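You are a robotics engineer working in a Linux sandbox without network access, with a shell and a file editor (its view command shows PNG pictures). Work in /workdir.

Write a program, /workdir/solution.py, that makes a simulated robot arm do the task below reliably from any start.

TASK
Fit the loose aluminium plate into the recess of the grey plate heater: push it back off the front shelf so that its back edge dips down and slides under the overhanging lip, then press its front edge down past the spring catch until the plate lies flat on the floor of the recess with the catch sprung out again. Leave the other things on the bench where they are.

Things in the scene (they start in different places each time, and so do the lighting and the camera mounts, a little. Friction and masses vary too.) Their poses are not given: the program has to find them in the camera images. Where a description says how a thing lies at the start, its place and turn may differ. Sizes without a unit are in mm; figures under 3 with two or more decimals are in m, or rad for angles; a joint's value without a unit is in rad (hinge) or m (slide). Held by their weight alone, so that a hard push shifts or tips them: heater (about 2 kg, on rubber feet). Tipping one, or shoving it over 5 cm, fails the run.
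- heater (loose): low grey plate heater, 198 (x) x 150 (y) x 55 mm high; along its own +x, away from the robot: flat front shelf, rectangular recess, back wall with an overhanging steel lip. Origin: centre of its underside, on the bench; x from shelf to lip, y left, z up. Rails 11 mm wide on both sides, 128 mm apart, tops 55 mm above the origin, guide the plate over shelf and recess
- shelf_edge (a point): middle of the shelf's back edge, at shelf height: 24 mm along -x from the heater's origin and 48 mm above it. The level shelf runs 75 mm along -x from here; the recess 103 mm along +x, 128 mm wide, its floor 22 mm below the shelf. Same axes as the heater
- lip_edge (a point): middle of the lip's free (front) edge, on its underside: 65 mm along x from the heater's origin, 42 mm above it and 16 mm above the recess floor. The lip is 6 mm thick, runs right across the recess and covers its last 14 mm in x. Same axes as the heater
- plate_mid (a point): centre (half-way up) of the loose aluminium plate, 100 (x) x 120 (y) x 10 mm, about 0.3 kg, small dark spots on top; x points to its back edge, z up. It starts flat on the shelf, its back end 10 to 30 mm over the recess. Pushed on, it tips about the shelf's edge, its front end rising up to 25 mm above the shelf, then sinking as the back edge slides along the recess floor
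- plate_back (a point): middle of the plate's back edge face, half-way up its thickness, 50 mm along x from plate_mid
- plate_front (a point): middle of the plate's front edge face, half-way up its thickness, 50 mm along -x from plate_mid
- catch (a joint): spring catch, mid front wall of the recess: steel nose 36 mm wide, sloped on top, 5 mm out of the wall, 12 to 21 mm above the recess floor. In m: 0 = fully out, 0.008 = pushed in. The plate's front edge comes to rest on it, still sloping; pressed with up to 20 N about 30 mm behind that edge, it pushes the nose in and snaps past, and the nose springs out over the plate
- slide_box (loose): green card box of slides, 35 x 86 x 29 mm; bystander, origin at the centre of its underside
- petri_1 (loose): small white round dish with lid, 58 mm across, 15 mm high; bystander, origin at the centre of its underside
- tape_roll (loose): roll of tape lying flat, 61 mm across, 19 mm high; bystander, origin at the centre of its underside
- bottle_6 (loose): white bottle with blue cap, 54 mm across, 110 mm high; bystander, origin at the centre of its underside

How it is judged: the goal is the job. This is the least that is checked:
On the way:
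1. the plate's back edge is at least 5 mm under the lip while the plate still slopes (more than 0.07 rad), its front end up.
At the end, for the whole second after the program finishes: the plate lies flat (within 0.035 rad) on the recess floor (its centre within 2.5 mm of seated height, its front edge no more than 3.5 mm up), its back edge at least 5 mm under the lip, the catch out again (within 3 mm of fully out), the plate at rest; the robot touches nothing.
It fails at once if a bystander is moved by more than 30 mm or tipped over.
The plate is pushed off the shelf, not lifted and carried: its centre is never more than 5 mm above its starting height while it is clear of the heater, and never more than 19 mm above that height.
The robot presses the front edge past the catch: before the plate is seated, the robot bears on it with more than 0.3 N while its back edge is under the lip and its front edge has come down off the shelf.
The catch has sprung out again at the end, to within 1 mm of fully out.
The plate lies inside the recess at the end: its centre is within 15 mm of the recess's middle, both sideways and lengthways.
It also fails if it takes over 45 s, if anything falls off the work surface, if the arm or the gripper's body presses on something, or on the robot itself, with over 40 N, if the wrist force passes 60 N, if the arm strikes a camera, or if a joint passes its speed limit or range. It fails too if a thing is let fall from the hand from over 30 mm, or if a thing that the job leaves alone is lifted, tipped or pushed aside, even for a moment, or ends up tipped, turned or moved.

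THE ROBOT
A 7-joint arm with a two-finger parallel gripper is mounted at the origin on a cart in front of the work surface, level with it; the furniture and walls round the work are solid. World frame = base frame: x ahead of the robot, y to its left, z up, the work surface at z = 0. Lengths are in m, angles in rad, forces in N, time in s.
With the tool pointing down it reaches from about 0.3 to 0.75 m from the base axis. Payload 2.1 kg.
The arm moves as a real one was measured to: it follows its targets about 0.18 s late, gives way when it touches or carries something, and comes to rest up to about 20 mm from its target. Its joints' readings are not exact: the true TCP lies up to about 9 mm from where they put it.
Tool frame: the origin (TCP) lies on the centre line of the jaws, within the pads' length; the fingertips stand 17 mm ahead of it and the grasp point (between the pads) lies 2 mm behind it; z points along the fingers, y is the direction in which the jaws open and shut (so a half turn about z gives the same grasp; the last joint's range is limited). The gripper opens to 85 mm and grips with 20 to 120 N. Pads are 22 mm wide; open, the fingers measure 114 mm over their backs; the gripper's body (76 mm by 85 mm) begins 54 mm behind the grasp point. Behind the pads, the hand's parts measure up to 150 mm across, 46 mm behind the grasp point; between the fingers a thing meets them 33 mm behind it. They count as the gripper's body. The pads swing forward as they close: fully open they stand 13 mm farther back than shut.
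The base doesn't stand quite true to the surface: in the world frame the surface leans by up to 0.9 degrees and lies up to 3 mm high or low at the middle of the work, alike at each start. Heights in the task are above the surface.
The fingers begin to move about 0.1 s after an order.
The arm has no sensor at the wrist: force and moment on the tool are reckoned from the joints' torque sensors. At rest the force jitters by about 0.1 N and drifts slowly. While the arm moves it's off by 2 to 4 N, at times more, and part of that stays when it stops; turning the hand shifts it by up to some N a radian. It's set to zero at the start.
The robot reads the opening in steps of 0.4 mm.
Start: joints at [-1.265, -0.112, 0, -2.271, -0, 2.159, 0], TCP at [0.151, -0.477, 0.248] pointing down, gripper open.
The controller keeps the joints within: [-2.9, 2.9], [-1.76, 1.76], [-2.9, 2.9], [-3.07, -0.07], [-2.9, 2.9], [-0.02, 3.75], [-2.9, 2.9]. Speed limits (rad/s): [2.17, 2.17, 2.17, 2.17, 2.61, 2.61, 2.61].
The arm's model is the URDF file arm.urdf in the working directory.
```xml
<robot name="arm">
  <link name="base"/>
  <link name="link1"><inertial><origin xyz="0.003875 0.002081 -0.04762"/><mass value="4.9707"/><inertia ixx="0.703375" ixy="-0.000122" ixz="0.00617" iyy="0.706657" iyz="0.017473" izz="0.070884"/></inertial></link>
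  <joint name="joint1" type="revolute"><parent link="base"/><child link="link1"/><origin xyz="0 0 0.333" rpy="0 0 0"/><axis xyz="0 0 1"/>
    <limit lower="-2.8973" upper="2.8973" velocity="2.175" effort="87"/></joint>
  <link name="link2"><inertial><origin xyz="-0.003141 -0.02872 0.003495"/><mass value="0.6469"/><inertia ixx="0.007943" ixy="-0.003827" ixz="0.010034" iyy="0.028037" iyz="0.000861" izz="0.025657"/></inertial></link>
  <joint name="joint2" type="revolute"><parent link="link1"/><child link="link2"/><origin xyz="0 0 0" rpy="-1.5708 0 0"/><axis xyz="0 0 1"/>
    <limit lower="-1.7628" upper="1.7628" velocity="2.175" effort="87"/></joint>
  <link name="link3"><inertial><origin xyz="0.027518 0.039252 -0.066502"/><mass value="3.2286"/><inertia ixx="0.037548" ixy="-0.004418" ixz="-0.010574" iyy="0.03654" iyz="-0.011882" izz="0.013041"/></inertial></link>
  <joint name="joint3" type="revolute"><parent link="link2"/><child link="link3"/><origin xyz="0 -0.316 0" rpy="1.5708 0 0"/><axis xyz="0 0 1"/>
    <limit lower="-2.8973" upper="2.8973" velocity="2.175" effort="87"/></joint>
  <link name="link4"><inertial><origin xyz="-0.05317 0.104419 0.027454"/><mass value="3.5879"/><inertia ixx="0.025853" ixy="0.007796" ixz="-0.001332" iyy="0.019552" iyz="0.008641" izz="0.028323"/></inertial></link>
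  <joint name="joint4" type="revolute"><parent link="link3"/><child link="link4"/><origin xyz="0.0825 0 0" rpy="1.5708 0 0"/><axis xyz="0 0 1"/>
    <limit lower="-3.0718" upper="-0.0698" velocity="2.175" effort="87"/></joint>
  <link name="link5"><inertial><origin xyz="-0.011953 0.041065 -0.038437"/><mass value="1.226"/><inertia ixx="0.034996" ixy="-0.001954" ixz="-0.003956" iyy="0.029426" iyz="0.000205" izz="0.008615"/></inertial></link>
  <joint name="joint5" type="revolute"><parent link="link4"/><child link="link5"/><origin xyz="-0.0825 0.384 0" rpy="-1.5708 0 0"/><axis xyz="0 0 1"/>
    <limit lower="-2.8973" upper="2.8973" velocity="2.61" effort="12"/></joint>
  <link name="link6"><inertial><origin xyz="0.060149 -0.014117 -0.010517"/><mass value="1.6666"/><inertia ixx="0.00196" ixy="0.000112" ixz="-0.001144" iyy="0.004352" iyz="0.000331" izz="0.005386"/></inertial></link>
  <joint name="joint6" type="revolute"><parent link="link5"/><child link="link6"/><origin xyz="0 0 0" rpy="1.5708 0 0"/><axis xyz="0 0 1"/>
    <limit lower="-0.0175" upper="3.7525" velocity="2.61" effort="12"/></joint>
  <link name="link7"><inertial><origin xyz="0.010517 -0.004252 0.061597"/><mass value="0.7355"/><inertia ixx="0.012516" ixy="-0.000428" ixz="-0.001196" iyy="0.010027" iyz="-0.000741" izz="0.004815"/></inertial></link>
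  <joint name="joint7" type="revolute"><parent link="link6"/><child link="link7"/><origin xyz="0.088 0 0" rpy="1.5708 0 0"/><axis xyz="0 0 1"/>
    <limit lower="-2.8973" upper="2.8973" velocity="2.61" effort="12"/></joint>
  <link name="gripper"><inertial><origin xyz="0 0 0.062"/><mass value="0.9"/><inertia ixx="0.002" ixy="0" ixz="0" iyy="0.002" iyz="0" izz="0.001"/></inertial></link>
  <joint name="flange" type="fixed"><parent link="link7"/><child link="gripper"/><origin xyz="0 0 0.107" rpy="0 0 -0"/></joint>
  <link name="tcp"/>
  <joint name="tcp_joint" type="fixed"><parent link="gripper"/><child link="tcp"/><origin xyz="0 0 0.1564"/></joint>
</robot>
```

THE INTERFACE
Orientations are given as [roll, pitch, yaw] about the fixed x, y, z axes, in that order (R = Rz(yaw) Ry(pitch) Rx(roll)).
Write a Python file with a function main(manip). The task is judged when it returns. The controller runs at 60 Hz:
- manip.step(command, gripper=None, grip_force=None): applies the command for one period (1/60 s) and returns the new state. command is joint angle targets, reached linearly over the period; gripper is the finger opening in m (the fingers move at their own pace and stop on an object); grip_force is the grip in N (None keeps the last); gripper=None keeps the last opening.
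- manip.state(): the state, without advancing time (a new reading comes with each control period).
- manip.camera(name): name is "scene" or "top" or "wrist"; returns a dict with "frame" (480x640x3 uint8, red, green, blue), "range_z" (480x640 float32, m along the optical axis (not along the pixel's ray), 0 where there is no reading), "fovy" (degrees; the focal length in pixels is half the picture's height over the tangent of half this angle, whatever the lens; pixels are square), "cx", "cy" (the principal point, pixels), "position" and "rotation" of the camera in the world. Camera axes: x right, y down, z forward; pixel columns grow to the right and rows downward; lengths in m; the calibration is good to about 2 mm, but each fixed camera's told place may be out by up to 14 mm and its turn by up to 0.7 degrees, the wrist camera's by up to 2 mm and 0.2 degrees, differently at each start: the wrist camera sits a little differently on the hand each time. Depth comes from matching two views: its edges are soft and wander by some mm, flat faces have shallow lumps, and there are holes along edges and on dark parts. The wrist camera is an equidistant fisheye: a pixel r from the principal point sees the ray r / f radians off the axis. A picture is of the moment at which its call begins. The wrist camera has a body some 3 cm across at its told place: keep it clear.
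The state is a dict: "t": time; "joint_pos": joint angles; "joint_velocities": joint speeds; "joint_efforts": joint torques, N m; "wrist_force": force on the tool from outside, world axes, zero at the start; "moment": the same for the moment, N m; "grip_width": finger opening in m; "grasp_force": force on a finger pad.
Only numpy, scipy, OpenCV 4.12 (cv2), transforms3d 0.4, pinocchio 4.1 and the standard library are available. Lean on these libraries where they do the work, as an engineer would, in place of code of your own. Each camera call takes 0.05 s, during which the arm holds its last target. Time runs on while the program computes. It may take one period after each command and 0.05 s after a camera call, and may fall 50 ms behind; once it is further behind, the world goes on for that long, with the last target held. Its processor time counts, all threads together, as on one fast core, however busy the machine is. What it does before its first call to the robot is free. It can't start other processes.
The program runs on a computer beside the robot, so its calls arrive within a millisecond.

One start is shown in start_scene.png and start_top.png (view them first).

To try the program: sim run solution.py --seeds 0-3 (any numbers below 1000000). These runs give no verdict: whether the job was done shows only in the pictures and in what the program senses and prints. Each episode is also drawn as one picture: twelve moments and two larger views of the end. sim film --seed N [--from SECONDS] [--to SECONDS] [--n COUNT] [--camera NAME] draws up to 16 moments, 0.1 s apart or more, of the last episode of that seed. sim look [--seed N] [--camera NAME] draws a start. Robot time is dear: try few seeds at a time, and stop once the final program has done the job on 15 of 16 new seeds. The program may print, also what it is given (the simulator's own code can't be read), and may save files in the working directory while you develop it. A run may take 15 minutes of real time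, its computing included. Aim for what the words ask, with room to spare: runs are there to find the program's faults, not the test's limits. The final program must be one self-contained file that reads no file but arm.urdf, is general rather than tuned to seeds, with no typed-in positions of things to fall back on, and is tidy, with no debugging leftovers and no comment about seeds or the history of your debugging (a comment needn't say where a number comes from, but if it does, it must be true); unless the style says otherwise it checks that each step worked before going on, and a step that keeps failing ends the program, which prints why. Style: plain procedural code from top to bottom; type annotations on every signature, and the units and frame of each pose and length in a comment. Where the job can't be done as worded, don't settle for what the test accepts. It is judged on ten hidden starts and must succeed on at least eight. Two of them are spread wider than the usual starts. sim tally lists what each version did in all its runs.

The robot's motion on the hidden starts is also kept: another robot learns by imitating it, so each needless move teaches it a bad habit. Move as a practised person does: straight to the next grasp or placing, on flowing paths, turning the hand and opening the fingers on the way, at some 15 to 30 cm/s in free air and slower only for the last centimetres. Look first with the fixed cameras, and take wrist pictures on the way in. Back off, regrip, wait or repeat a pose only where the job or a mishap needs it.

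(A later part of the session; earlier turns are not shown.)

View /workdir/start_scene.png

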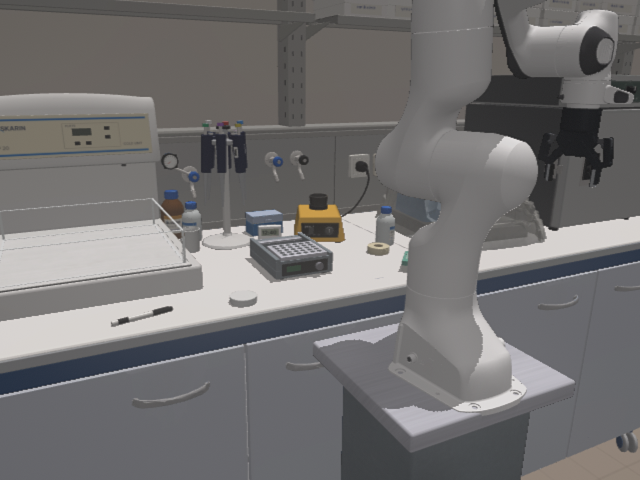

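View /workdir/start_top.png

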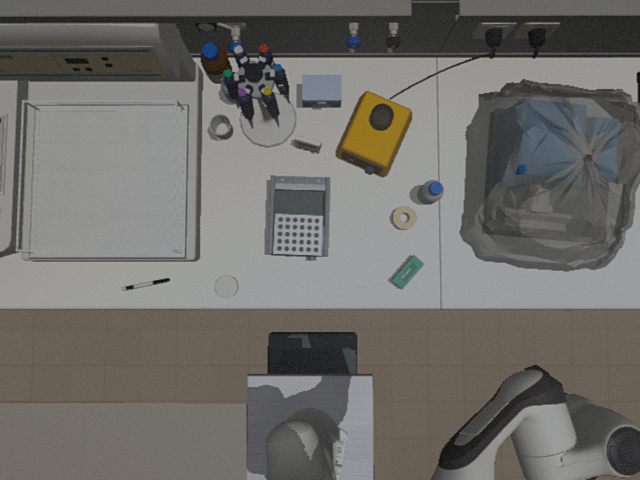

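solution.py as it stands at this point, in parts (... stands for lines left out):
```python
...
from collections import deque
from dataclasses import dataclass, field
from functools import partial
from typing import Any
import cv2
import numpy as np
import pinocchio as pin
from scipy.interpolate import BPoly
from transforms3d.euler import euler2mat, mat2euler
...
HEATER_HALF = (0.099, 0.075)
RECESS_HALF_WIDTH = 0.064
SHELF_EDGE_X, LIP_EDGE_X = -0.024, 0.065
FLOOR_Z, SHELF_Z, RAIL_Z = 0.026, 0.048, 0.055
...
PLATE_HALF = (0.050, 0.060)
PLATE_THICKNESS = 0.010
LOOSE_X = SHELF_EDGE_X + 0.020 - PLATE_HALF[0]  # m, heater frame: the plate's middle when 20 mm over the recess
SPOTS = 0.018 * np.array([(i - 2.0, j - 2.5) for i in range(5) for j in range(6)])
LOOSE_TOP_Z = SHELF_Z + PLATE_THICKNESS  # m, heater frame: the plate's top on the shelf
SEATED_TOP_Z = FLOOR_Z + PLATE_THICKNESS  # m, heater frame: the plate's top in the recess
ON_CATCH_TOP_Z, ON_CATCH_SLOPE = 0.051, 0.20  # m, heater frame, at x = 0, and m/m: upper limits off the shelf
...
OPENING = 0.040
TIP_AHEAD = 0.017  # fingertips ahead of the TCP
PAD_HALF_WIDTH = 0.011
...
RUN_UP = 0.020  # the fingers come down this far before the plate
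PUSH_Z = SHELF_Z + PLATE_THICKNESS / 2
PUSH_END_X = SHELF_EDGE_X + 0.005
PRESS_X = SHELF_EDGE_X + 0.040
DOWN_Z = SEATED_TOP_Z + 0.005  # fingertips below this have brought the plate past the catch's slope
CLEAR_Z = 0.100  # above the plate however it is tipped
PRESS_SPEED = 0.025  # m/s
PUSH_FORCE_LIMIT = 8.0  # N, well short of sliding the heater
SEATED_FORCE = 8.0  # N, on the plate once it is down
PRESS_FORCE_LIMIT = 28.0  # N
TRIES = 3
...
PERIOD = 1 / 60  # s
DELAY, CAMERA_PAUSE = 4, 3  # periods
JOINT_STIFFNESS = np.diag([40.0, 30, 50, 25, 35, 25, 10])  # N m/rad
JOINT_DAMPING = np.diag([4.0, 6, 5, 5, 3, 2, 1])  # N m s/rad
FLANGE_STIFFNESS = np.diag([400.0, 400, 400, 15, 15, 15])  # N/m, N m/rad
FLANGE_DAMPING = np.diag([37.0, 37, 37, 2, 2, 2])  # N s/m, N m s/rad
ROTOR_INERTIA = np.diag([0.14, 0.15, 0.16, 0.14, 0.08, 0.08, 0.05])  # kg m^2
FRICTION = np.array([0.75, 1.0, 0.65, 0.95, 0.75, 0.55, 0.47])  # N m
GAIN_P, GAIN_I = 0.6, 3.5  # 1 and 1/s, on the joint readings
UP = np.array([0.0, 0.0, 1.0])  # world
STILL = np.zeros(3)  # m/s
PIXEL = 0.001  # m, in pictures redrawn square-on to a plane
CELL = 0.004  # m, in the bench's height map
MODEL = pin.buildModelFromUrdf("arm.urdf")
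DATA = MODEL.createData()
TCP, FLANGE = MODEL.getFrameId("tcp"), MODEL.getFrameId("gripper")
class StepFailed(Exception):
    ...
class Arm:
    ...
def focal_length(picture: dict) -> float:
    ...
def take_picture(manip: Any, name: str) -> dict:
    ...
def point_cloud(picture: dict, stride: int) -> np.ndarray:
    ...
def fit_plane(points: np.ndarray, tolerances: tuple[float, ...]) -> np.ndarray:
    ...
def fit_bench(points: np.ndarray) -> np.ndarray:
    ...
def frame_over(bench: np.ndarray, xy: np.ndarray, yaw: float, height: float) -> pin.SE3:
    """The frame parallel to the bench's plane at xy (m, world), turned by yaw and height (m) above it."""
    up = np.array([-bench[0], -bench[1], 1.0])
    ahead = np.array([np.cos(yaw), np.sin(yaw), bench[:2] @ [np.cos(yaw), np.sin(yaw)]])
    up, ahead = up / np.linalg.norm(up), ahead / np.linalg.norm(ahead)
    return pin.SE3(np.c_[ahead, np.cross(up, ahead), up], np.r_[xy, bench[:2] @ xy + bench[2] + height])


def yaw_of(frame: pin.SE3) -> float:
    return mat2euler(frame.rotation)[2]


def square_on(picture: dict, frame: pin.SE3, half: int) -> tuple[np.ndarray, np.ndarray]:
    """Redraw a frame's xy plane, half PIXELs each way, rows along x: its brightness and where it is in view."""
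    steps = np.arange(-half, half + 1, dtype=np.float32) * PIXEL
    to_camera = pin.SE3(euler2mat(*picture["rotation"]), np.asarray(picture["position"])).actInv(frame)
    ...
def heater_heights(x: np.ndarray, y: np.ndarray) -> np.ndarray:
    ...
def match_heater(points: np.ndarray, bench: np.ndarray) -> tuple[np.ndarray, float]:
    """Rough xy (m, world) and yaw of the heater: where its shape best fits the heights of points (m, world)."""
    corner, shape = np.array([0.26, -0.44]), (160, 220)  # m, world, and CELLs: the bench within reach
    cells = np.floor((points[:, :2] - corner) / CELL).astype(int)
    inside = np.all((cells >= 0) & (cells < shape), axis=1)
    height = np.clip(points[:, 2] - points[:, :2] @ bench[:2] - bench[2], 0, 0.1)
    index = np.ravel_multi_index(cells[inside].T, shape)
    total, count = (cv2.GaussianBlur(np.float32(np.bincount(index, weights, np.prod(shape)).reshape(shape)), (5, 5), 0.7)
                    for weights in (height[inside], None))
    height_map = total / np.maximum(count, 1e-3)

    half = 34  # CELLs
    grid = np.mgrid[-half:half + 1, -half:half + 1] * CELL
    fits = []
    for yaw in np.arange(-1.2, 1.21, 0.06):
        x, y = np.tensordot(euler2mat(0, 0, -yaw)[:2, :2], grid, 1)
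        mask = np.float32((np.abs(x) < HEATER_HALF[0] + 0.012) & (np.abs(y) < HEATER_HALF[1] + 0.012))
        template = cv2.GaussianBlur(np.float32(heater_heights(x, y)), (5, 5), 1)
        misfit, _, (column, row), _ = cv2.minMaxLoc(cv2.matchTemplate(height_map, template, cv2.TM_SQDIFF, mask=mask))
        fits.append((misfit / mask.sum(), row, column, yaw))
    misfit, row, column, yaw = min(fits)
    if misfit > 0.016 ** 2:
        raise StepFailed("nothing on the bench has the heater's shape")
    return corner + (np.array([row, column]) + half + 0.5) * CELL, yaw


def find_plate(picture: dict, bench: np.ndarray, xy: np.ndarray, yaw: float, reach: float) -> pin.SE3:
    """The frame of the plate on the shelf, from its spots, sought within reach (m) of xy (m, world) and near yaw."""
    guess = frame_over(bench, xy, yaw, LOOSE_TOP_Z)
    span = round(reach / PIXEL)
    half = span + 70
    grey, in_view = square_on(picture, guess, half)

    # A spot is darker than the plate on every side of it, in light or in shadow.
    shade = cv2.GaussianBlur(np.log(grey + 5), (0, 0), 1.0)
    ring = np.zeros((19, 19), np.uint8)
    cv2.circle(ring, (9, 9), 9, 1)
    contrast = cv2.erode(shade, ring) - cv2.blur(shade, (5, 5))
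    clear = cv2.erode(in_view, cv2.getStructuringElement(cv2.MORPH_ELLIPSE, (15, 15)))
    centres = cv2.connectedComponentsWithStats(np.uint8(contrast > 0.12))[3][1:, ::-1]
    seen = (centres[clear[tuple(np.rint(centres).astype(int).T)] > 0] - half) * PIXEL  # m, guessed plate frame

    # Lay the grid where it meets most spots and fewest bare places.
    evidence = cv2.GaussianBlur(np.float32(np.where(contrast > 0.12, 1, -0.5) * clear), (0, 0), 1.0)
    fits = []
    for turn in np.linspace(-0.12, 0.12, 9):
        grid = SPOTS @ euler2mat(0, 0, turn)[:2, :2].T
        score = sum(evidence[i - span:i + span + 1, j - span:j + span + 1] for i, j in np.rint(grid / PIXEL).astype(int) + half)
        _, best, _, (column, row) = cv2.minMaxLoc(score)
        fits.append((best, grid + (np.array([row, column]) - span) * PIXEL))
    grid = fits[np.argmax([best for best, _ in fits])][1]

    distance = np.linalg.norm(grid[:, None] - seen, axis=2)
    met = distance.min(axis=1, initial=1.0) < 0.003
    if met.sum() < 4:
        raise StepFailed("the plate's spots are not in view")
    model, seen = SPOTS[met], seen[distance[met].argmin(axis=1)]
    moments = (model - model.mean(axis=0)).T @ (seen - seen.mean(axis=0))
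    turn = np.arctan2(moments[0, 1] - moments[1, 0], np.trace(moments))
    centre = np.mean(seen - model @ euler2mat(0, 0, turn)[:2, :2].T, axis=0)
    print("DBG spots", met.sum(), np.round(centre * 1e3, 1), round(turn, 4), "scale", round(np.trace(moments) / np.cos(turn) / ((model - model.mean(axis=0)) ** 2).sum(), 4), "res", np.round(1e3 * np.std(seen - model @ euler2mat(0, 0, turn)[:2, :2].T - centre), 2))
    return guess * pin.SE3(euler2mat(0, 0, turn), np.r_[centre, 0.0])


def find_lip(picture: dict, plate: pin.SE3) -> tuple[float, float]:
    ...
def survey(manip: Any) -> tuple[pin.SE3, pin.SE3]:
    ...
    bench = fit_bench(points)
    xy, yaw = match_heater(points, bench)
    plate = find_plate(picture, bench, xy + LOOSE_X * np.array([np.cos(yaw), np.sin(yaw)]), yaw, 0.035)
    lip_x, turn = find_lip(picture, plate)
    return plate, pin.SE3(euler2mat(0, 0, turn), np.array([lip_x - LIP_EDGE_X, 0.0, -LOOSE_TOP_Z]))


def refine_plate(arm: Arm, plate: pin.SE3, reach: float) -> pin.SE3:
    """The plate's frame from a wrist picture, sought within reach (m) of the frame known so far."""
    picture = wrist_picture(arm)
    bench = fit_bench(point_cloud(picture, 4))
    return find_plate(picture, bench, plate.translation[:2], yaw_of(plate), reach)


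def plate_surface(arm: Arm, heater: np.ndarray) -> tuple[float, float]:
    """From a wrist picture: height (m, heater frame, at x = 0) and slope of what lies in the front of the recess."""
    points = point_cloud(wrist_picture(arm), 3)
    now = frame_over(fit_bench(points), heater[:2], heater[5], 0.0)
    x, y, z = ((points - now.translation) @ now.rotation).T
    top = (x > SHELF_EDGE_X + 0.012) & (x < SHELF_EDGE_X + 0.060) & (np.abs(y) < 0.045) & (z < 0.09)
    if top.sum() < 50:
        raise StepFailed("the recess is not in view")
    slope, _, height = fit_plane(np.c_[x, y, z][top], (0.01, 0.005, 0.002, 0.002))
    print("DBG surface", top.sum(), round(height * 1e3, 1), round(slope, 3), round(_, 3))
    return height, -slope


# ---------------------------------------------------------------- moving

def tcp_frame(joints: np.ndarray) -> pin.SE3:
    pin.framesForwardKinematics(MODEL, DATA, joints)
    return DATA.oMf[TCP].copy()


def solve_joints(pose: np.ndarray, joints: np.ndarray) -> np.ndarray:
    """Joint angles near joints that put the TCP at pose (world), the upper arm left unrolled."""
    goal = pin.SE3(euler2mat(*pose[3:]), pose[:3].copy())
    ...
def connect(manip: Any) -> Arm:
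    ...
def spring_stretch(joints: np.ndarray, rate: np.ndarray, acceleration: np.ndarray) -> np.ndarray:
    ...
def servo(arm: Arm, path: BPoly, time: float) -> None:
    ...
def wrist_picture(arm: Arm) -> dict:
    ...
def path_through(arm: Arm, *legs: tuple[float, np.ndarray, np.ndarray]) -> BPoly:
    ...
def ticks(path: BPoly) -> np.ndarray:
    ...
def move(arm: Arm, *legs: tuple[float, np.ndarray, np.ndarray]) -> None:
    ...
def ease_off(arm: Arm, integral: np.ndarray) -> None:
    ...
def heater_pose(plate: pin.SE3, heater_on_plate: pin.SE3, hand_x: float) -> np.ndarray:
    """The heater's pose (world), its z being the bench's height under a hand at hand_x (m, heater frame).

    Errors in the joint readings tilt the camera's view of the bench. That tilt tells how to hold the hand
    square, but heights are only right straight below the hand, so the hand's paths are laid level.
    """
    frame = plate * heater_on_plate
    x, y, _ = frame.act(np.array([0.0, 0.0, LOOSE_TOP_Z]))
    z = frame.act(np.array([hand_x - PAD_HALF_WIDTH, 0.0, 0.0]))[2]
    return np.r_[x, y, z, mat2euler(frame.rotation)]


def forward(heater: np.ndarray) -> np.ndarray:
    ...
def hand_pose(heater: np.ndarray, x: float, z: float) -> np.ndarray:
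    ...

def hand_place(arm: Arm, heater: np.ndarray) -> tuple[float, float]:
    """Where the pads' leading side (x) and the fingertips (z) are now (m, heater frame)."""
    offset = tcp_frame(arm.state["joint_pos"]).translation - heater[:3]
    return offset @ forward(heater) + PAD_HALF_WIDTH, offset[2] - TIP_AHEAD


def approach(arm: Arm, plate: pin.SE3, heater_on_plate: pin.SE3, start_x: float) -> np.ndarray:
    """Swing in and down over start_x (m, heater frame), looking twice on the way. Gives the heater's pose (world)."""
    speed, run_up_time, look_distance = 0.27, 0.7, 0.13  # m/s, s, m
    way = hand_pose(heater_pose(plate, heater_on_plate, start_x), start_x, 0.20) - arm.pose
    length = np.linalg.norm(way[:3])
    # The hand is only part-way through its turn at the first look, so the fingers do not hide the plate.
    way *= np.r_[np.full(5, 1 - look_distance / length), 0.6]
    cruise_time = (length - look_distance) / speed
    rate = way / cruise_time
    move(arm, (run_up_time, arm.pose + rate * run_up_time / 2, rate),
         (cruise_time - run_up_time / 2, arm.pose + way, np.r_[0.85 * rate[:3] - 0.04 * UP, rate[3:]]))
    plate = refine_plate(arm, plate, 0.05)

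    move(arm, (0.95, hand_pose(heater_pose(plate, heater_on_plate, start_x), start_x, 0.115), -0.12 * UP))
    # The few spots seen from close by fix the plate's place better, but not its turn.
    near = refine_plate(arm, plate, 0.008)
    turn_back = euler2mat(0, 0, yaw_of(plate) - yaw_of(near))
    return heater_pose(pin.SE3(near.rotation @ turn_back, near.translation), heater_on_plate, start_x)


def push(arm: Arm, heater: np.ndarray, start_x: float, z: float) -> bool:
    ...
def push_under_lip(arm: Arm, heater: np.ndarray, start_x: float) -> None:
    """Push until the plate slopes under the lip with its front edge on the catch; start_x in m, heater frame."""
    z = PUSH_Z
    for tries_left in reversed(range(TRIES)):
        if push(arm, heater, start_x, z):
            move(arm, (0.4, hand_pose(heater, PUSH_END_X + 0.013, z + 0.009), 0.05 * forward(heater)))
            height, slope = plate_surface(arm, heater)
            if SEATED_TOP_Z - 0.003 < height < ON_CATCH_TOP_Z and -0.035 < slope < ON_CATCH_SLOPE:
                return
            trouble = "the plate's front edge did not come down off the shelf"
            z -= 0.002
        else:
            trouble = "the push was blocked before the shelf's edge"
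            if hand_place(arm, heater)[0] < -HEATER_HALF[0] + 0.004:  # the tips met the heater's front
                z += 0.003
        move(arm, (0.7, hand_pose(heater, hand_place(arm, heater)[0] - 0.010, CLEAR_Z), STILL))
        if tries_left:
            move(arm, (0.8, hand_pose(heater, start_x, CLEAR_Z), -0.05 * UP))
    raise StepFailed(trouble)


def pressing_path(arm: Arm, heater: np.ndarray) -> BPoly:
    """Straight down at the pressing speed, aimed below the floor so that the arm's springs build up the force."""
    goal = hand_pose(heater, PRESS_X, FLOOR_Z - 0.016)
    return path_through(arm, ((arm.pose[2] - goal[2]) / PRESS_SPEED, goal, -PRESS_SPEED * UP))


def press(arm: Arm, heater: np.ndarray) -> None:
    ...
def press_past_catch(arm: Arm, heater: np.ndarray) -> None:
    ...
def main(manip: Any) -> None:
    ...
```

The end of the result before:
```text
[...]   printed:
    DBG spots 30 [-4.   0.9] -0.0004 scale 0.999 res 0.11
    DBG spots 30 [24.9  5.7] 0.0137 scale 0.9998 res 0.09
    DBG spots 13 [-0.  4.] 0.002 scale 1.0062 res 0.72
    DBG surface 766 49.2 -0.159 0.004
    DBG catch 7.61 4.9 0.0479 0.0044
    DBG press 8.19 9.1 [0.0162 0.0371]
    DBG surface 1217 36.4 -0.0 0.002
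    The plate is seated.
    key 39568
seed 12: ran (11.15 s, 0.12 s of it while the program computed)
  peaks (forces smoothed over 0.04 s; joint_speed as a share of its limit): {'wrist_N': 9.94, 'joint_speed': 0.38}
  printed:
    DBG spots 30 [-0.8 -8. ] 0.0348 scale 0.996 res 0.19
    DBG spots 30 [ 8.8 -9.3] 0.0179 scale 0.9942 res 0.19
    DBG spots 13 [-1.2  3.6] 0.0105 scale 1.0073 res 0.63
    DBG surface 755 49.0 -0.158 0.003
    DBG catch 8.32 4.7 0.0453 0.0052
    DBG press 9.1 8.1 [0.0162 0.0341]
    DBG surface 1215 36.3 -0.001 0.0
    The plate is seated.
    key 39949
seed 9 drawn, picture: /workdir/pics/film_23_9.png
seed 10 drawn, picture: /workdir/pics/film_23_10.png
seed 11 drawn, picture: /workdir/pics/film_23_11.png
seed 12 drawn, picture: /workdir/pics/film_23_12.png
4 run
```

```bash
cd /workdir; cat > edit4.py <<'EOF'
s=open('solution.py').read()
def rep(a,b):
    global s
    assert a in s,a
    s=s.replace(a,b)
s=''.join(l for l in s.splitlines(True) if 'DBG' not in l)
a=s.index('def refine_plate');b=s.index('def plate_surface');c=s.index('# ---------------------------------------------------------------- moving')
surface=s[b:c];s=s[:a]+s[c:]
rep('def approach(','''def refine_plate(arm: Arm, plate: pin.SE3, reach: float) -> pin.SE3:
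    """The plate's frame from a wrist picture, sought within reach (m) of the frame known so far."""
    for _ in range(TRIES):
        picture = wrist_picture(arm)
        try:
            return find_plate(picture, fit_bench(point_cloud(picture, 4)), plate.translation[:2], yaw_of(plate), reach)
        except StepFailed as failure:
            trouble = str(failure)
        move(arm, (0.5, arm.pose + 0.2 * arm.rate + np.r_[0.03 * UP, 0, 0, 0], STILL))  # stop a little higher
    raise StepFailed(trouble)


'''+surface+'def approach(')
rep("z -= 0.002","z -= 0.003")
rep("    rate = way / cruise_time\n","    rate = way / cruise_time  # m/s and rad/s, world\n")
rep("start_x, 0.20) - arm.pose\n","start_x, 0.20) - arm.pose  # world\n")
rep("    z = PUSH_Z\n","    z = PUSH_Z  # m, heater frame\n")
rep("    x, y, z = ((points - now.translation) @ now.rotation).T\n","    x, y, z = ((points - now.translation) @ now.rotation).T  # m, heater frame\n")
rep("    grid = np.mgrid[-half:half + 1, -half:half + 1] * CELL\n","    grid = np.mgrid[-half:half + 1, -half:half + 1] * CELL  # m, world axes\n")
rep("    x, y, _ = frame.act(np.array([0.0, 0.0, LOOSE_TOP_Z]))\n","    x, y, _ = frame.act(np.array([0.0, 0.0, LOOSE_TOP_Z]))  # m, world\n")
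rep("translation - heater[:3]\n","translation - heater[:3]  # m, world\n")
rep("FLOOR_Z - 0.016)\n","FLOOR_Z - 0.016)  # world\n")
rep("def tcp_frame(joints: np.ndarray) -> pin.SE3:\n",'def tcp_frame(joints: np.ndarray) -> pin.SE3:\n    """The TCP\'s frame (m, world) at these joint angles (rad)."""\n')
rep("def yaw_of(frame: pin.SE3) -> float:\n",'def yaw_of(frame: pin.SE3) -> float:\n    """In rad, about the world\'s z."""\n')
rep("    centre = np.mean(seen - model @ euler2mat(0, 0, turn)[:2, :2].T, axis=0)\n","    centre = np.mean(seen - model @ euler2mat(0, 0, turn)[:2, :2].T, axis=0)  # m, guessed plate frame\n")
rep("""    total, count = (cv2.GaussianBlur(np.float32(np.bincount(index, weights, np.prod(shape)).reshape(shape)), (5, 5), 0.7)
                    for weights in (height[inside], None))
    height_map = total / np.maximum(count, 1e-3)
""","""    total = np.float32(np.bincount(index, height[inside], np.prod(shape)).reshape(shape))
    count = np.float32(np.bincount(index, None, np.prod(shape)).reshape(shape))
    height_map = cv2.GaussianBlur(total, (5, 5), 0.7) / np.maximum(cv2.GaussianBlur(count, (5, 5), 0.7), 1e-3)
""")
rep("""        score = sum(evidence[i - span:i + span + 1, j - span:j + span + 1] for i, j in np.rint(grid / PIXEL).astype(int) + half)
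""","""        pixels = np.rint(grid / PIXEL).astype(int) + half
        score = sum(evidence[i - span:i + span + 1, j - span:j + span + 1] for i, j in pixels)
""")
open('solution.py','w').write(s)
EOF
python3 edit4.py; cat solution.py; awk 'length>120{print FILENAME": "FNR}' solution.py
sed 's|^PUSH_Z = .*|PUSH_Z = 0.0615|' solution.py > high.py; sim run high.py --seeds 10
```

```text
"""Push the aluminium plate off the heater's shelf, under the lip, and press it past the catch.

Units: m, rad, s, N.  Frames:
  world   the robot's base frame, as the joint readings tell it
  heater  origin under its centre on the bench, x from shelf to lip, y left, z up
  plate   origin in the middle of its top face, x to its back edge, z up
A pose is [x, y, z, roll, pitch, yaw] in the world; a frame is a pin.SE3 from its own axes to the world.
An argument named heater is the heater's pose, one named plate is the plate's frame, and one named
bench is the bench's plane z = a x + b y + c (m, world).
"""
from collections import deque
from dataclasses import dataclass, field
from functools import partial
from typing import Any

import cv2
import numpy as np
import pinocchio as pin
from scipy.interpolate import BPoly
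from transforms3d.euler import euler2mat, mat2euler

# Heater (m, heater frame).
HEATER_HALF = (0.099, 0.075)
RECESS_HALF_WIDTH = 0.064
SHELF_EDGE_X, LIP_EDGE_X = -0.024, 0.065
FLOOR_Z, SHELF_Z, RAIL_Z = 0.026, 0.048, 0.055

# Plate (m, plate frame), with its 5 x 6 dark spots.
PLATE_HALF = (0.050, 0.060)
PLATE_THICKNESS = 0.010
LOOSE_X = SHELF_EDGE_X + 0.020 - PLATE_HALF[0]  # m, heater frame: the plate's middle when 20 mm over the recess
SPOTS = 0.018 * np.array([(i - 2.0, j - 2.5) for i in range(5) for j in range(6)])
LOOSE_TOP_Z = SHELF_Z + PLATE_THICKNESS  # m, heater frame: the plate's top on the shelf
SEATED_TOP_Z = FLOOR_Z + PLATE_THICKNESS  # m, heater frame: the plate's top in the recess
ON_CATCH_TOP_Z, ON_CATCH_SLOPE = 0.051, 0.20  # m, heater frame, at x = 0, and m/m: upper limits off the shelf

# Hand (m, tool frame). The fingers stay apart: two contacts keep the plate square.
OPENING = 0.040
TIP_AHEAD = 0.017  # fingertips ahead of the TCP
PAD_HALF_WIDTH = 0.011

# The job (m, heater frame; x is that of the pads' leading side, z that of the fingertips).
RUN_UP = 0.020  # the fingers come down this far before the plate
PUSH_Z = SHELF_Z + PLATE_THICKNESS / 2
PUSH_END_X = SHELF_EDGE_X + 0.005
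PRESS_X = SHELF_EDGE_X + 0.040
DOWN_Z = SEATED_TOP_Z + 0.005  # fingertips below this have brought the plate past the catch's slope
CLEAR_Z = 0.100  # above the plate however it is tipped
PRESS_SPEED = 0.025  # m/s
PUSH_FORCE_LIMIT = 8.0  # N, well short of sliding the heater
SEATED_FORCE = 8.0  # N, on the plate once it is down
PRESS_FORCE_LIMIT = 28.0  # N
TRIES = 3

# The arm follows its targets late, through springs and dampers at the joints and at the flange.
PERIOD = 1 / 60  # s
DELAY, CAMERA_PAUSE = 4, 3  # periods
JOINT_STIFFNESS = np.diag([40.0, 30, 50, 25, 35, 25, 10])  # N m/rad
JOINT_DAMPING = np.diag([4.0, 6, 5, 5, 3, 2, 1])  # N m s/rad
FLANGE_STIFFNESS = np.diag([400.0, 400, 400, 15, 15, 15])  # N/m, N m/rad
FLANGE_DAMPING = np.diag([37.0, 37, 37, 2, 2, 2])  # N s/m, N m s/rad
ROTOR_INERTIA = np.diag([0.14, 0.15, 0.16, 0.14, 0.08, 0.08, 0.05])  # kg m^2
FRICTION = np.array([0.75, 1.0, 0.65, 0.95, 0.75, 0.55, 0.47])  # N m
GAIN_P, GAIN_I = 0.6, 3.5  # 1 and 1/s, on the joint readings

UP = np.array([0.0, 0.0, 1.0])  # world
STILL = np.zeros(3)  # m/s
PIXEL = 0.001  # m, in pictures redrawn square-on to a plane
CELL = 0.004  # m, in the bench's height map

MODEL = pin.buildModelFromUrdf("arm.urdf")
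DATA = MODEL.createData()
TCP, FLANGE = MODEL.getFrameId("tcp"), MODEL.getFrameId("gripper")


class StepFailed(Exception):
    """A step of the job did not work; the message says why."""


@dataclass
class Arm:
    """The robot and the motion it is being led through."""
    manip: Any
    state: dict  # latest reading
    pose: np.ndarray  # wanted TCP pose, world
    wanted: deque  # rad, wanted joint angles of the last periods; the oldest is due now
    rate: np.ndarray = field(default_factory=partial(np.zeros, 6))  # m/s and rad/s, of the wanted pose
    integral: np.ndarray = field(default_factory=partial(np.zeros, 7))  # rad
    force: np.ndarray = field(default_factory=partial(np.zeros, 3))  # N, world, smoothed
    force_trend: np.ndarray = field(default_factory=partial(np.zeros, 3))  # N, world, slow mean


# ---------------------------------------------------------------- seeing

def focal_length(picture: dict) -> float:
    """In pixels."""
    return picture["range_z"].shape[0] / 2 / np.tan(np.radians(picture["fovy"]) / 2)


def take_picture(manip: Any, name: str) -> dict:
    return {**manip.camera(name), "fisheye": name == "wrist"}


def point_cloud(picture: dict, stride: int) -> np.ndarray:
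    """N x 3 points (m, world) from every stride-th row and column of the depth picture."""
    rows, columns = np.nonzero(picture["range_z"][::stride, ::stride])
    depth = picture["range_z"][rows * stride, columns * stride]
    rays = np.c_[columns * stride - picture["cx"], rows * stride - picture["cy"]] / focal_length(picture)
    if picture["fisheye"]:
        angle = np.maximum(np.linalg.norm(rays, axis=1, keepdims=True), 1e-9)
        rays *= np.tan(angle) / angle
    return np.c_[rays * depth[:, None], depth] @ euler2mat(*picture["rotation"]).T + picture["position"]


def fit_plane(points: np.ndarray, tolerances: tuple[float, ...]) -> np.ndarray:
    """(a, b, c) of z = a x + b y + c through points (m, any frame), shedding those beyond each tolerance (m)."""
    design = np.c_[points[:, :2], np.ones(len(points))]
    plane = np.linalg.lstsq(design, points[:, 2], rcond=None)[0]
    for tolerance in tolerances:
        near = np.abs(design @ plane - points[:, 2]) < tolerance
        plane = np.linalg.lstsq(design[near], points[near, 2], rcond=None)[0]
    return plane


def fit_bench(points: np.ndarray) -> np.ndarray:
    """The bench's plane (m, world) in a point cloud (m, world)."""
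    low = points[(np.abs(points[:, 2]) < 0.03) & (points[:, 0] > 0.28)]
    if len(low) < 500:
        raise StepFailed("the bench is not in view")
    return fit_plane(low[::len(low) // 500], (0.012, 0.008, 0.005, 0.003))


def frame_over(bench: np.ndarray, xy: np.ndarray, yaw: float, height: float) -> pin.SE3:
    """The frame parallel to the bench's plane at xy (m, world), turned by yaw and height (m) above it."""
    up = np.array([-bench[0], -bench[1], 1.0])
    ahead = np.array([np.cos(yaw), np.sin(yaw), bench[:2] @ [np.cos(yaw), np.sin(yaw)]])
    up, ahead = up / np.linalg.norm(up), ahead / np.linalg.norm(ahead)
    return pin.SE3(np.c_[ahead, np.cross(up, ahead), up], np.r_[xy, bench[:2] @ xy + bench[2] + height])


def yaw_of(frame: pin.SE3) -> float:
    """In rad, about the world's z."""
    return mat2euler(frame.rotation)[2]


def square_on(picture: dict, frame: pin.SE3, half: int) -> tuple[np.ndarray, np.ndarray]:
    """Redraw a frame's xy plane, half PIXELs each way, rows along x: its brightness and where it is in view."""
    steps = np.arange(-half, half + 1, dtype=np.float32) * PIXEL
    to_camera = pin.SE3(euler2mat(*picture["rotation"]), np.asarray(picture["position"])).actInv(frame)
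    x, y, z = (np.float32(row[0]) * steps[:, None] + np.float32(row[1]) * steps + np.float32(row[3])
               for row in to_camera.homogeneous[:3])  # m, camera frame
    radius = np.maximum(np.hypot(x, y), 1e-9)
    scale = focal_length(picture) * (np.arctan2(radius, z) / radius if picture["fisheye"] else 1 / z)
    u, v = np.float32(x * scale + picture["cx"]), np.float32(y * scale + picture["cy"])
    grey = cv2.remap(cv2.cvtColor(picture["frame"], cv2.COLOR_RGB2GRAY), u, v, cv2.INTER_LINEAR)
    unhidden = cv2.remap(picture["range_z"], u, v, cv2.INTER_NEAREST) > 0.85 * z
    return np.float32(grey), cv2.medianBlur(np.uint8(unhidden), 7)


def heater_heights(x: np.ndarray, y: np.ndarray) -> np.ndarray:
    """Height (m) of the heater, with the plate on its shelf, over points x, y (m, heater frame)."""
    body = (np.abs(x) < HEATER_HALF[0]) & (np.abs(y) < HEATER_HALF[1])
    channel = body & (np.abs(y) < RECESS_HALF_WIDTH)
    plate = (np.abs(x - LOOSE_X) < PLATE_HALF[0]) & (np.abs(y) < PLATE_HALF[1])
    recess = channel & (x > SHELF_EDGE_X) & (x < LIP_EDGE_X)
    return np.select([plate, recess, channel, body], [LOOSE_TOP_Z, FLOOR_Z, SHELF_Z, RAIL_Z])


def match_heater(points: np.ndarray, bench: np.ndarray) -> tuple[np.ndarray, float]:
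    """Rough xy (m, world) and yaw of the heater: where its shape best fits the heights of points (m, world)."""
    corner, shape = np.array([0.26, -0.44]), (160, 220)  # m, world, and CELLs: the bench within reach
    cells = np.floor((points[:, :2] - corner) / CELL).astype(int)
    inside = np.all((cells >= 0) & (cells < shape), axis=1)
    height = np.clip(points[:, 2] - points[:, :2] @ bench[:2] - bench[2], 0, 0.1)
    index = np.ravel_multi_index(cells[inside].T, shape)
    total = np.float32(np.bincount(index, height[inside], np.prod(shape)).reshape(shape))
    count = np.float32(np.bincount(index, None, np.prod(shape)).reshape(shape))
    height_map = cv2.GaussianBlur(total, (5, 5), 0.7) / np.maximum(cv2.GaussianBlur(count, (5, 5), 0.7), 1e-3)

    half = 34  # CELLs
    grid = np.mgrid[-half:half + 1, -half:half + 1] * CELL  # m, world axes
    fits = []
    for yaw in np.arange(-1.2, 1.21, 0.06):
        x, y = np.tensordot(euler2mat(0, 0, -yaw)[:2, :2], grid, 1)
        mask = np.float32((np.abs(x) < HEATER_HALF[0] + 0.012) & (np.abs(y) < HEATER_HALF[1] + 0.012))
        template = cv2.GaussianBlur(np.float32(heater_heights(x, y)), (5, 5), 1)
        misfit, _, (column, row), _ = cv2.minMaxLoc(cv2.matchTemplate(height_map, template, cv2.TM_SQDIFF, mask=mask))
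        fits.append((misfit / mask.sum(), row, column, yaw))
    misfit, row, column, yaw = min(fits)
    if misfit > 0.016 ** 2:
        raise StepFailed("nothing on the bench has the heater's shape")
    return corner + (np.array([row, column]) + half + 0.5) * CELL, yaw


def find_plate(picture: dict, bench: np.ndarray, xy: np.ndarray, yaw: float, reach: float) -> pin.SE3:
    """The frame of the plate on the shelf, from its spots, sought within reach (m) of xy (m, world) and near yaw."""
    guess = frame_over(bench, xy, yaw, LOOSE_TOP_Z)
    span = round(reach / PIXEL)
    half = span + 70
    grey, in_view = square_on(picture, guess, half)

    # A spot is darker than the plate on every side of it, in light or in shadow.
    shade = cv2.GaussianBlur(np.log(grey + 5), (0, 0), 1.0)
    ring = np.zeros((19, 19), np.uint8)
    cv2.circle(ring, (9, 9), 9, 1)
    contrast = cv2.erode(shade, ring) - cv2.blur(shade, (5, 5))
    clear = cv2.erode(in_view, cv2.getStructuringElement(cv2.MORPH_ELLIPSE, (15, 15)))
    centres = cv2.connectedComponentsWithStats(np.uint8(contrast > 0.12))[3][1:, ::-1]
    seen = (centres[clear[tuple(np.rint(centres).astype(int).T)] > 0] - half) * PIXEL  # m, guessed plate frame

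    # Lay the grid where it meets most spots and fewest bare places.
    evidence = cv2.GaussianBlur(np.float32(np.where(contrast > 0.12, 1, -0.5) * clear), (0, 0), 1.0)
    fits = []
    for turn in np.linspace(-0.12, 0.12, 9):
        grid = SPOTS @ euler2mat(0, 0, turn)[:2, :2].T
        pixels = np.rint(grid / PIXEL).astype(int) + half
        score = sum(evidence[i - span:i + span + 1, j - span:j + span + 1] for i, j in pixels)
        _, best, _, (column, row) = cv2.minMaxLoc(score)
        fits.append((best, grid + (np.array([row, column]) - span) * PIXEL))
    grid = fits[np.argmax([best for best, _ in fits])][1]

    distance = np.linalg.norm(grid[:, None] - seen, axis=2)
    met = distance.min(axis=1, initial=1.0) < 0.003
    if met.sum() < 4:
        raise StepFailed("the plate's spots are not in view")
    model, seen = SPOTS[met], seen[distance[met].argmin(axis=1)]
    moments = (model - model.mean(axis=0)).T @ (seen - seen.mean(axis=0))
    turn = np.arctan2(moments[0, 1] - moments[1, 0], np.trace(moments))
    centre = np.mean(seen - model @ euler2mat(0, 0, turn)[:2, :2].T, axis=0)  # m, guessed plate frame
    return guess * pin.SE3(euler2mat(0, 0, turn), np.r_[centre, 0.0])


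def find_lip(picture: dict, plate: pin.SE3) -> tuple[float, float]:
    """The lip's bright edge beyond the dark recess: its x (m, plate frame) and the heater's yaw in that frame."""
    half, nearest, farthest = 150, 95, 145  # PIXELs from the plate's middle
    grey, _ = square_on(picture, plate * pin.SE3(np.eye(3), np.array([0, 0, -PLATE_THICKNESS])), half)
    rise = np.gradient(cv2.GaussianBlur(grey, (0, 0), sigmaX=4, sigmaY=1.5), axis=0)
    across = np.arange(-48, 49, 4)
    along = nearest + rise[half + nearest:half + farthest, half + across].argmax(axis=0)
    on_edge = np.abs(along - np.median(along)) < 6
    if on_edge.mean() < 0.6:
        raise StepFailed("the heater's lip is not in view")
    slope, offset = np.polyfit(across[on_edge], along[on_edge], 1)
    return offset * PIXEL, -np.arctan(slope)


def survey(manip: Any) -> tuple[pin.SE3, pin.SE3]:
    """From the top camera: the plate's frame (roughly), and the heater's frame relative to the plate's."""
    picture = take_picture(manip, "top")
    points = point_cloud(picture, 2)
    bench = fit_bench(points)
    xy, yaw = match_heater(points, bench)
    plate = find_plate(picture, bench, xy + LOOSE_X * np.array([np.cos(yaw), np.sin(yaw)]), yaw, 0.035)
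    lip_x, turn = find_lip(picture, plate)
    return plate, pin.SE3(euler2mat(0, 0, turn), np.array([lip_x - LIP_EDGE_X, 0.0, -LOOSE_TOP_Z]))


# ---------------------------------------------------------------- moving

def tcp_frame(joints: np.ndarray) -> pin.SE3:
    """The TCP's frame (m, world) at these joint angles (rad)."""
    pin.framesForwardKinematics(MODEL, DATA, joints)
    return DATA.oMf[TCP].copy()


def solve_joints(pose: np.ndarray, joints: np.ndarray) -> np.ndarray:
    """Joint angles near joints that put the TCP at pose (world), the upper arm left unrolled."""
    goal = pin.SE3(euler2mat(*pose[3:]), pose[:3].copy())
    free = [0, 1, 3, 4, 5, 6]
    joints = joints.copy()
    for _ in range(3):
        error = pin.log6(tcp_frame(joints).actInv(goal)).vector
        jacobian = pin.computeFrameJacobian(MODEL, DATA, joints, TCP, pin.LOCAL)
        joints[free] += np.linalg.solve(jacobian[:, free], error)
    if np.any(joints < MODEL.lowerPositionLimit + 0.05) or np.any(joints > MODEL.upperPositionLimit - 0.05):
        raise StepFailed("the heater is out of the arm's reach")
    return joints


def connect(manip: Any) -> Arm:
    state = manip.state()
    joints = np.array(state["joint_pos"])
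    tcp = tcp_frame(joints)
    roll, pitch, yaw = mat2euler(tcp.rotation)
    pose = np.r_[tcp.translation, roll % (2 * np.pi), pitch, yaw]  # world
    return Arm(manip, state, pose, deque([joints] * (DELAY + 1), DELAY + 1))


def spring_stretch(joints: np.ndarray, rate: np.ndarray, acceleration: np.ndarray) -> np.ndarray:
    """How far (rad) the targets must lead the joints (rad) to drive them at this rate and acceleration."""
    jacobian = pin.computeFrameJacobian(MODEL, DATA, joints, FLANGE, pin.LOCAL)
    torque = ((pin.crba(MODEL, DATA, joints) + ROTOR_INERTIA) @ acceleration
              + (JOINT_DAMPING + jacobian.T @ FLANGE_DAMPING @ jacobian) @ rate
              + FRICTION * np.tanh(rate / 0.012))
    return np.linalg.solve(JOINT_STIFFNESS + jacobian.T @ FLANGE_STIFFNESS @ jacobian, torque)


def servo(arm: Arm, path: BPoly, time: float) -> None:
    """One control period that leads the arm to where path (TCP poses, world) is at time (s)."""
    before, now, after = (solve_joints(pose, arm.wanted[-1]) for pose in path(time + PERIOD * np.array([-1, 0, 1])))
    lead = spring_stretch(now, (after - before) / (2 * PERIOD), (after - 2 * now + before) / PERIOD ** 2)
    error = arm.wanted[0] - arm.state["joint_pos"]
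    arm.integral = np.clip(arm.integral + GAIN_I * PERIOD * error, -0.05, 0.05)
    arm.wanted.append(now)
    arm.pose, arm.rate = path(time), path(time, 1)
    arm.state = arm.manip.step(now + lead + GAIN_P * error + arm.integral, gripper=OPENING)
    arm.force += 0.3 * (arm.state["wrist_force"] - arm.force)
    arm.force_trend += 0.05 * (arm.state["wrist_force"] - arm.force_trend)


def wrist_picture(arm: Arm) -> dict:
    """A picture taken in passing: the wanted pose runs on through the camera's pause, as the arm does."""
    picture = take_picture(arm.manip, "wrist")
    arm.state = arm.manip.state()
    for _ in range(CAMERA_PAUSE):
        arm.pose = arm.pose + arm.rate * PERIOD
        arm.wanted.append(solve_joints(arm.pose, arm.wanted[-1]))
    return picture


def path_through(arm: Arm, *legs: tuple[float, np.ndarray, np.ndarray]) -> BPoly:
    """A smooth path on from the present motion.

    A leg is its time (s), its end pose (world) and its end velocity (m/s, world; rad/s may follow).
    """
    times = np.cumsum([0.0] + [duration for duration, _, _ in legs])
    knots = [(arm.pose, arm.rate)] + [(pose, np.r_[rate, np.zeros(6 - len(rate))]) for _, pose, rate in legs]
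    pieces = [[p0, p0 + v0 * span / 5, p0 + v0 * span / 2.5, p1 - v1 * span / 2.5, p1 - v1 * span / 5, p1]
              for (p0, v0), (p1, v1), span in zip(knots, knots[1:], np.diff(times))]
    return BPoly(np.swapaxes(pieces, 0, 1), times)


def ticks(path: BPoly) -> np.ndarray:
    """The times (s) of the control periods along a path."""
    return PERIOD * np.arange(1, round(path.x[-1] / PERIOD) + 1)


def move(arm: Arm, *legs: tuple[float, np.ndarray, np.ndarray]) -> None:
    """Move through free air; legs as for path_through."""
    path = path_through(arm, *legs)
    for time in ticks(path):
        servo(arm, path, time)


def ease_off(arm: Arm, integral: np.ndarray) -> None:
    """Stop bearing on a thing: want the hand where it now is, with the servo's integral (rad) from before the touch."""
    arm.pose = np.r_[tcp_frame(arm.state["joint_pos"]).translation, arm.pose[3:]]
    arm.wanted.extend([solve_joints(arm.pose, arm.wanted[-1])] * (DELAY + 1))
    arm.rate, arm.integral = np.zeros(6), integral.copy()


# ---------------------------------------------------------------- the job

def heater_pose(plate: pin.SE3, heater_on_plate: pin.SE3, hand_x: float) -> np.ndarray:
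    """The heater's pose (world), its z being the bench's height under a hand at hand_x (m, heater frame).

    Errors in the joint readings tilt the camera's view of the bench. That tilt tells how to hold the hand
    square, but heights are only right straight below the hand, so the hand's paths are laid level.
    """
    frame = plate * heater_on_plate
    x, y, _ = frame.act(np.array([0.0, 0.0, LOOSE_TOP_Z]))  # m, world
    z = frame.act(np.array([hand_x - PAD_HALF_WIDTH, 0.0, 0.0]))[2]
    return np.r_[x, y, z, mat2euler(frame.rotation)]


def forward(heater: np.ndarray) -> np.ndarray:
    """The level direction (world) from shelf to lip of the heater at this pose (world)."""
    return np.array([np.cos(heater[5]), np.sin(heater[5]), 0.0])


def hand_pose(heater: np.ndarray, x: float, z: float) -> np.ndarray:
    """TCP pose (world), square to the heater, with the pads' leading side at x and the tips at z (m, heater frame)."""
    return heater + np.r_[(x - PAD_HALF_WIDTH) * forward(heater) + (z + TIP_AHEAD) * UP, np.pi, 0.0, 0.0]


def hand_place(arm: Arm, heater: np.ndarray) -> tuple[float, float]:
    """Where the pads' leading side (x) and the fingertips (z) are now (m, heater frame)."""
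    offset = tcp_frame(arm.state["joint_pos"]).translation - heater[:3]  # m, world
    return offset @ forward(heater) + PAD_HALF_WIDTH, offset[2] - TIP_AHEAD


def refine_plate(arm: Arm, plate: pin.SE3, reach: float) -> pin.SE3:
    """The plate's frame from a wrist picture, sought within reach (m) of the frame known so far."""
    for _ in range(TRIES):
        picture = wrist_picture(arm)
        try:
            return find_plate(picture, fit_bench(point_cloud(picture, 4)), plate.translation[:2], yaw_of(plate), reach)
        except StepFailed as failure:
            trouble = str(failure)
        move(arm, (0.5, arm.pose + 0.2 * arm.rate + np.r_[0.03 * UP, 0, 0, 0], STILL))  # stop a little higher
    raise StepFailed(trouble)


def plate_surface(arm: Arm, heater: np.ndarray) -> tuple[float, float]:
    """From a wrist picture: height (m, heater frame, at x = 0) and slope of what lies in the front of the recess."""
    points = point_cloud(wrist_picture(arm), 3)
    now = frame_over(fit_bench(points), heater[:2], heater[5], 0.0)
    x, y, z = ((points - now.translation) @ now.rotation).T  # m, heater frame
    top = (x > SHELF_EDGE_X + 0.012) & (x < SHELF_EDGE_X + 0.060) & (np.abs(y) < 0.045) & (z < 0.09)
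    if top.sum() < 50:
        raise StepFailed("the recess is not in view")
    slope, _, height = fit_plane(np.c_[x, y, z][top], (0.01, 0.005, 0.002, 0.002))
    return height, -slope


def approach(arm: Arm, plate: pin.SE3, heater_on_plate: pin.SE3, start_x: float) -> np.ndarray:
    """Swing in and down over start_x (m, heater frame), looking twice on the way. Gives the heater's pose (world)."""
    speed, run_up_time, look_distance = 0.27, 0.7, 0.13  # m/s, s, m
    way = hand_pose(heater_pose(plate, heater_on_plate, start_x), start_x, 0.20) - arm.pose  # world
    length = np.linalg.norm(way[:3])
    # The hand is only part-way through its turn at the first look, so the fingers do not hide the plate.
    way *= np.r_[np.full(5, 1 - look_distance / length), 0.6]
    cruise_time = (length - look_distance) / speed
    rate = way / cruise_time  # m/s and rad/s, world
    move(arm, (run_up_time, arm.pose + rate * run_up_time / 2, rate),
         (cruise_time - run_up_time / 2, arm.pose + way, np.r_[0.85 * rate[:3] - 0.04 * UP, rate[3:]]))
    plate = refine_plate(arm, plate, 0.05)

    move(arm, (0.95, hand_pose(heater_pose(plate, heater_on_plate, start_x), start_x, 0.115), -0.12 * UP))
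    # The few spots seen from close by fix the plate's place better, but not its turn.
    near = refine_plate(arm, plate, 0.008)
    turn_back = euler2mat(0, 0, yaw_of(plate) - yaw_of(near))
    return heater_pose(pin.SE3(near.rotation @ turn_back, near.translation), heater_on_plate, start_x)


def push(arm: Arm, heater: np.ndarray, start_x: float, z: float) -> bool:
    """Come down at start_x and push to the shelf's edge with the tips at z (m, heater frame). False if blocked."""
    ahead = forward(heater)
    level_x, slow_x = start_x + 0.010, PUSH_END_X - 0.012  # m, heater frame
    move(arm, (0.9, hand_pose(heater, level_x, z), 0.035 * ahead))
    path = path_through(arm, ((slow_x - level_x) / 0.05, hand_pose(heater, slow_x, z), 0.04 * ahead),
                        (0.4, hand_pose(heater, PUSH_END_X, z), 0.02 * ahead))
    unloaded, integral = arm.force_trend.copy(), arm.integral.copy()
    for time in ticks(path):
        servo(arm, path, time)
        if (unloaded - arm.force) @ ahead > PUSH_FORCE_LIMIT:
            ease_off(arm, integral)
            return hand_place(arm, heater)[0] > SHELF_EDGE_X - 0.002  # there, it is the back wall that resists
    return True


def push_under_lip(arm: Arm, heater: np.ndarray, start_x: float) -> None:
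    """Push until the plate slopes under the lip with its front edge on the catch; start_x in m, heater frame."""
    z = PUSH_Z  # m, heater frame
    for tries_left in reversed(range(TRIES)):
        if push(arm, heater, start_x, z):
            move(arm, (0.4, hand_pose(heater, PUSH_END_X + 0.013, z + 0.009), 0.05 * forward(heater)))
            height, slope = plate_surface(arm, heater)
            if SEATED_TOP_Z - 0.003 < height < ON_CATCH_TOP_Z and -0.035 < slope < ON_CATCH_SLOPE:
                return
            trouble = "the plate's front edge did not come down off the shelf"
            z -= 0.003
        else:
            trouble = "the push was blocked before the shelf's edge"
            if hand_place(arm, heater)[0] < -HEATER_HALF[0] + 0.004:  # the tips met the heater's front
                z += 0.003
        move(arm, (0.7, hand_pose(heater, hand_place(arm, heater)[0] - 0.010, CLEAR_Z), STILL))
        if tries_left:
            move(arm, (0.8, hand_pose(heater, start_x, CLEAR_Z), -0.05 * UP))
    raise StepFailed(trouble)


def pressing_path(arm: Arm, heater: np.ndarray) -> BPoly:
    """Straight down at the pressing speed, aimed below the floor so that the arm's springs build up the force."""
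    goal = hand_pose(heater, PRESS_X, FLOOR_Z - 0.016)  # world
    return path_through(arm, ((arm.pose[2] - goal[2]) / PRESS_SPEED, goal, -PRESS_SPEED * UP))


def press(arm: Arm, heater: np.ndarray) -> None:
    """Bear down just behind the plate's front edge until it is on the floor, or resists too much."""
    z = hand_place(arm, heater)[1]  # m, heater frame
    move(arm, (0.5 + max(z - PUSH_Z, 0.0) / 0.1, hand_pose(heater, PRESS_X, PUSH_Z), -PRESS_SPEED * UP))
    unloaded, integral = arm.force_trend[2], arm.integral.copy()

    # Load the catch until it gives way, then let the load off so that the plate is not slammed down.
    path = pressing_path(arm, heater)
    for time in ticks(path):
        servo(arm, path, time)
        last_z, z = z, hand_place(arm, heater)[1]
        held_back = tcp_frame(arm.state["joint_pos"]).translation[2] - tcp_frame(arm.wanted[0]).translation[2]  # m
        giving_way = held_back > 0.0025 and (last_z - z) / PERIOD > 0.6 * PRESS_SPEED
        if giving_way or z < DOWN_Z:
            break
        if arm.force[2] - unloaded > PRESS_FORCE_LIMIT:
            ease_off(arm, integral)
            return
    ease_off(arm, integral)

    arm.rate[:3] = -PRESS_SPEED * UP
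    path = pressing_path(arm, heater)
    for time in ticks(path):
        servo(arm, path, time)
        down = hand_place(arm, heater)[1] < DOWN_Z
        if arm.force[2] - unloaded > (SEATED_FORCE if down else PRESS_FORCE_LIMIT):
            break
    ease_off(arm, integral)


def press_past_catch(arm: Arm, heater: np.ndarray) -> None:
    """Press, lift the hand clear and see that the plate lies flat on the floor."""
    for _ in range(TRIES):
        press(arm, heater)
        move(arm, (0.7, hand_pose(heater, PRESS_X, CLEAR_Z), STILL))
        height, slope = plate_surface(arm, heater)
        if abs(height - SEATED_TOP_Z) < 0.0025 and abs(slope) < 0.03:
            return
    raise StepFailed("the plate did not go down past the catch")


def main(manip: Any) -> None:
    cv2.setNumThreads(1)
    try:
        plate, heater_on_plate = survey(manip)
        start_x = -heater_on_plate.translation[0] - PLATE_HALF[0] - RUN_UP  # m, heater frame
        arm = connect(manip)
        heater = approach(arm, plate, heater_on_plate, start_x)
        push_under_lip(arm, heater, start_x)
        press_past_catch(arm, heater)
        print("The plate is seated.")
    except StepFailed as failure:
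        print(f"Stopped: {failure}.")
seed 10: ran (20.75 s, 0.07 s of it while the program computed)
  peaks (forces smoothed over 0.04 s; joint_speed as a share of its limit): {'wrist_N': 13.0, 'joint_speed': 0.4}
  printed:
    The plate is seated.
seed 10 drawn, picture: /workdir/pics/film_24_10.png
1 run
```

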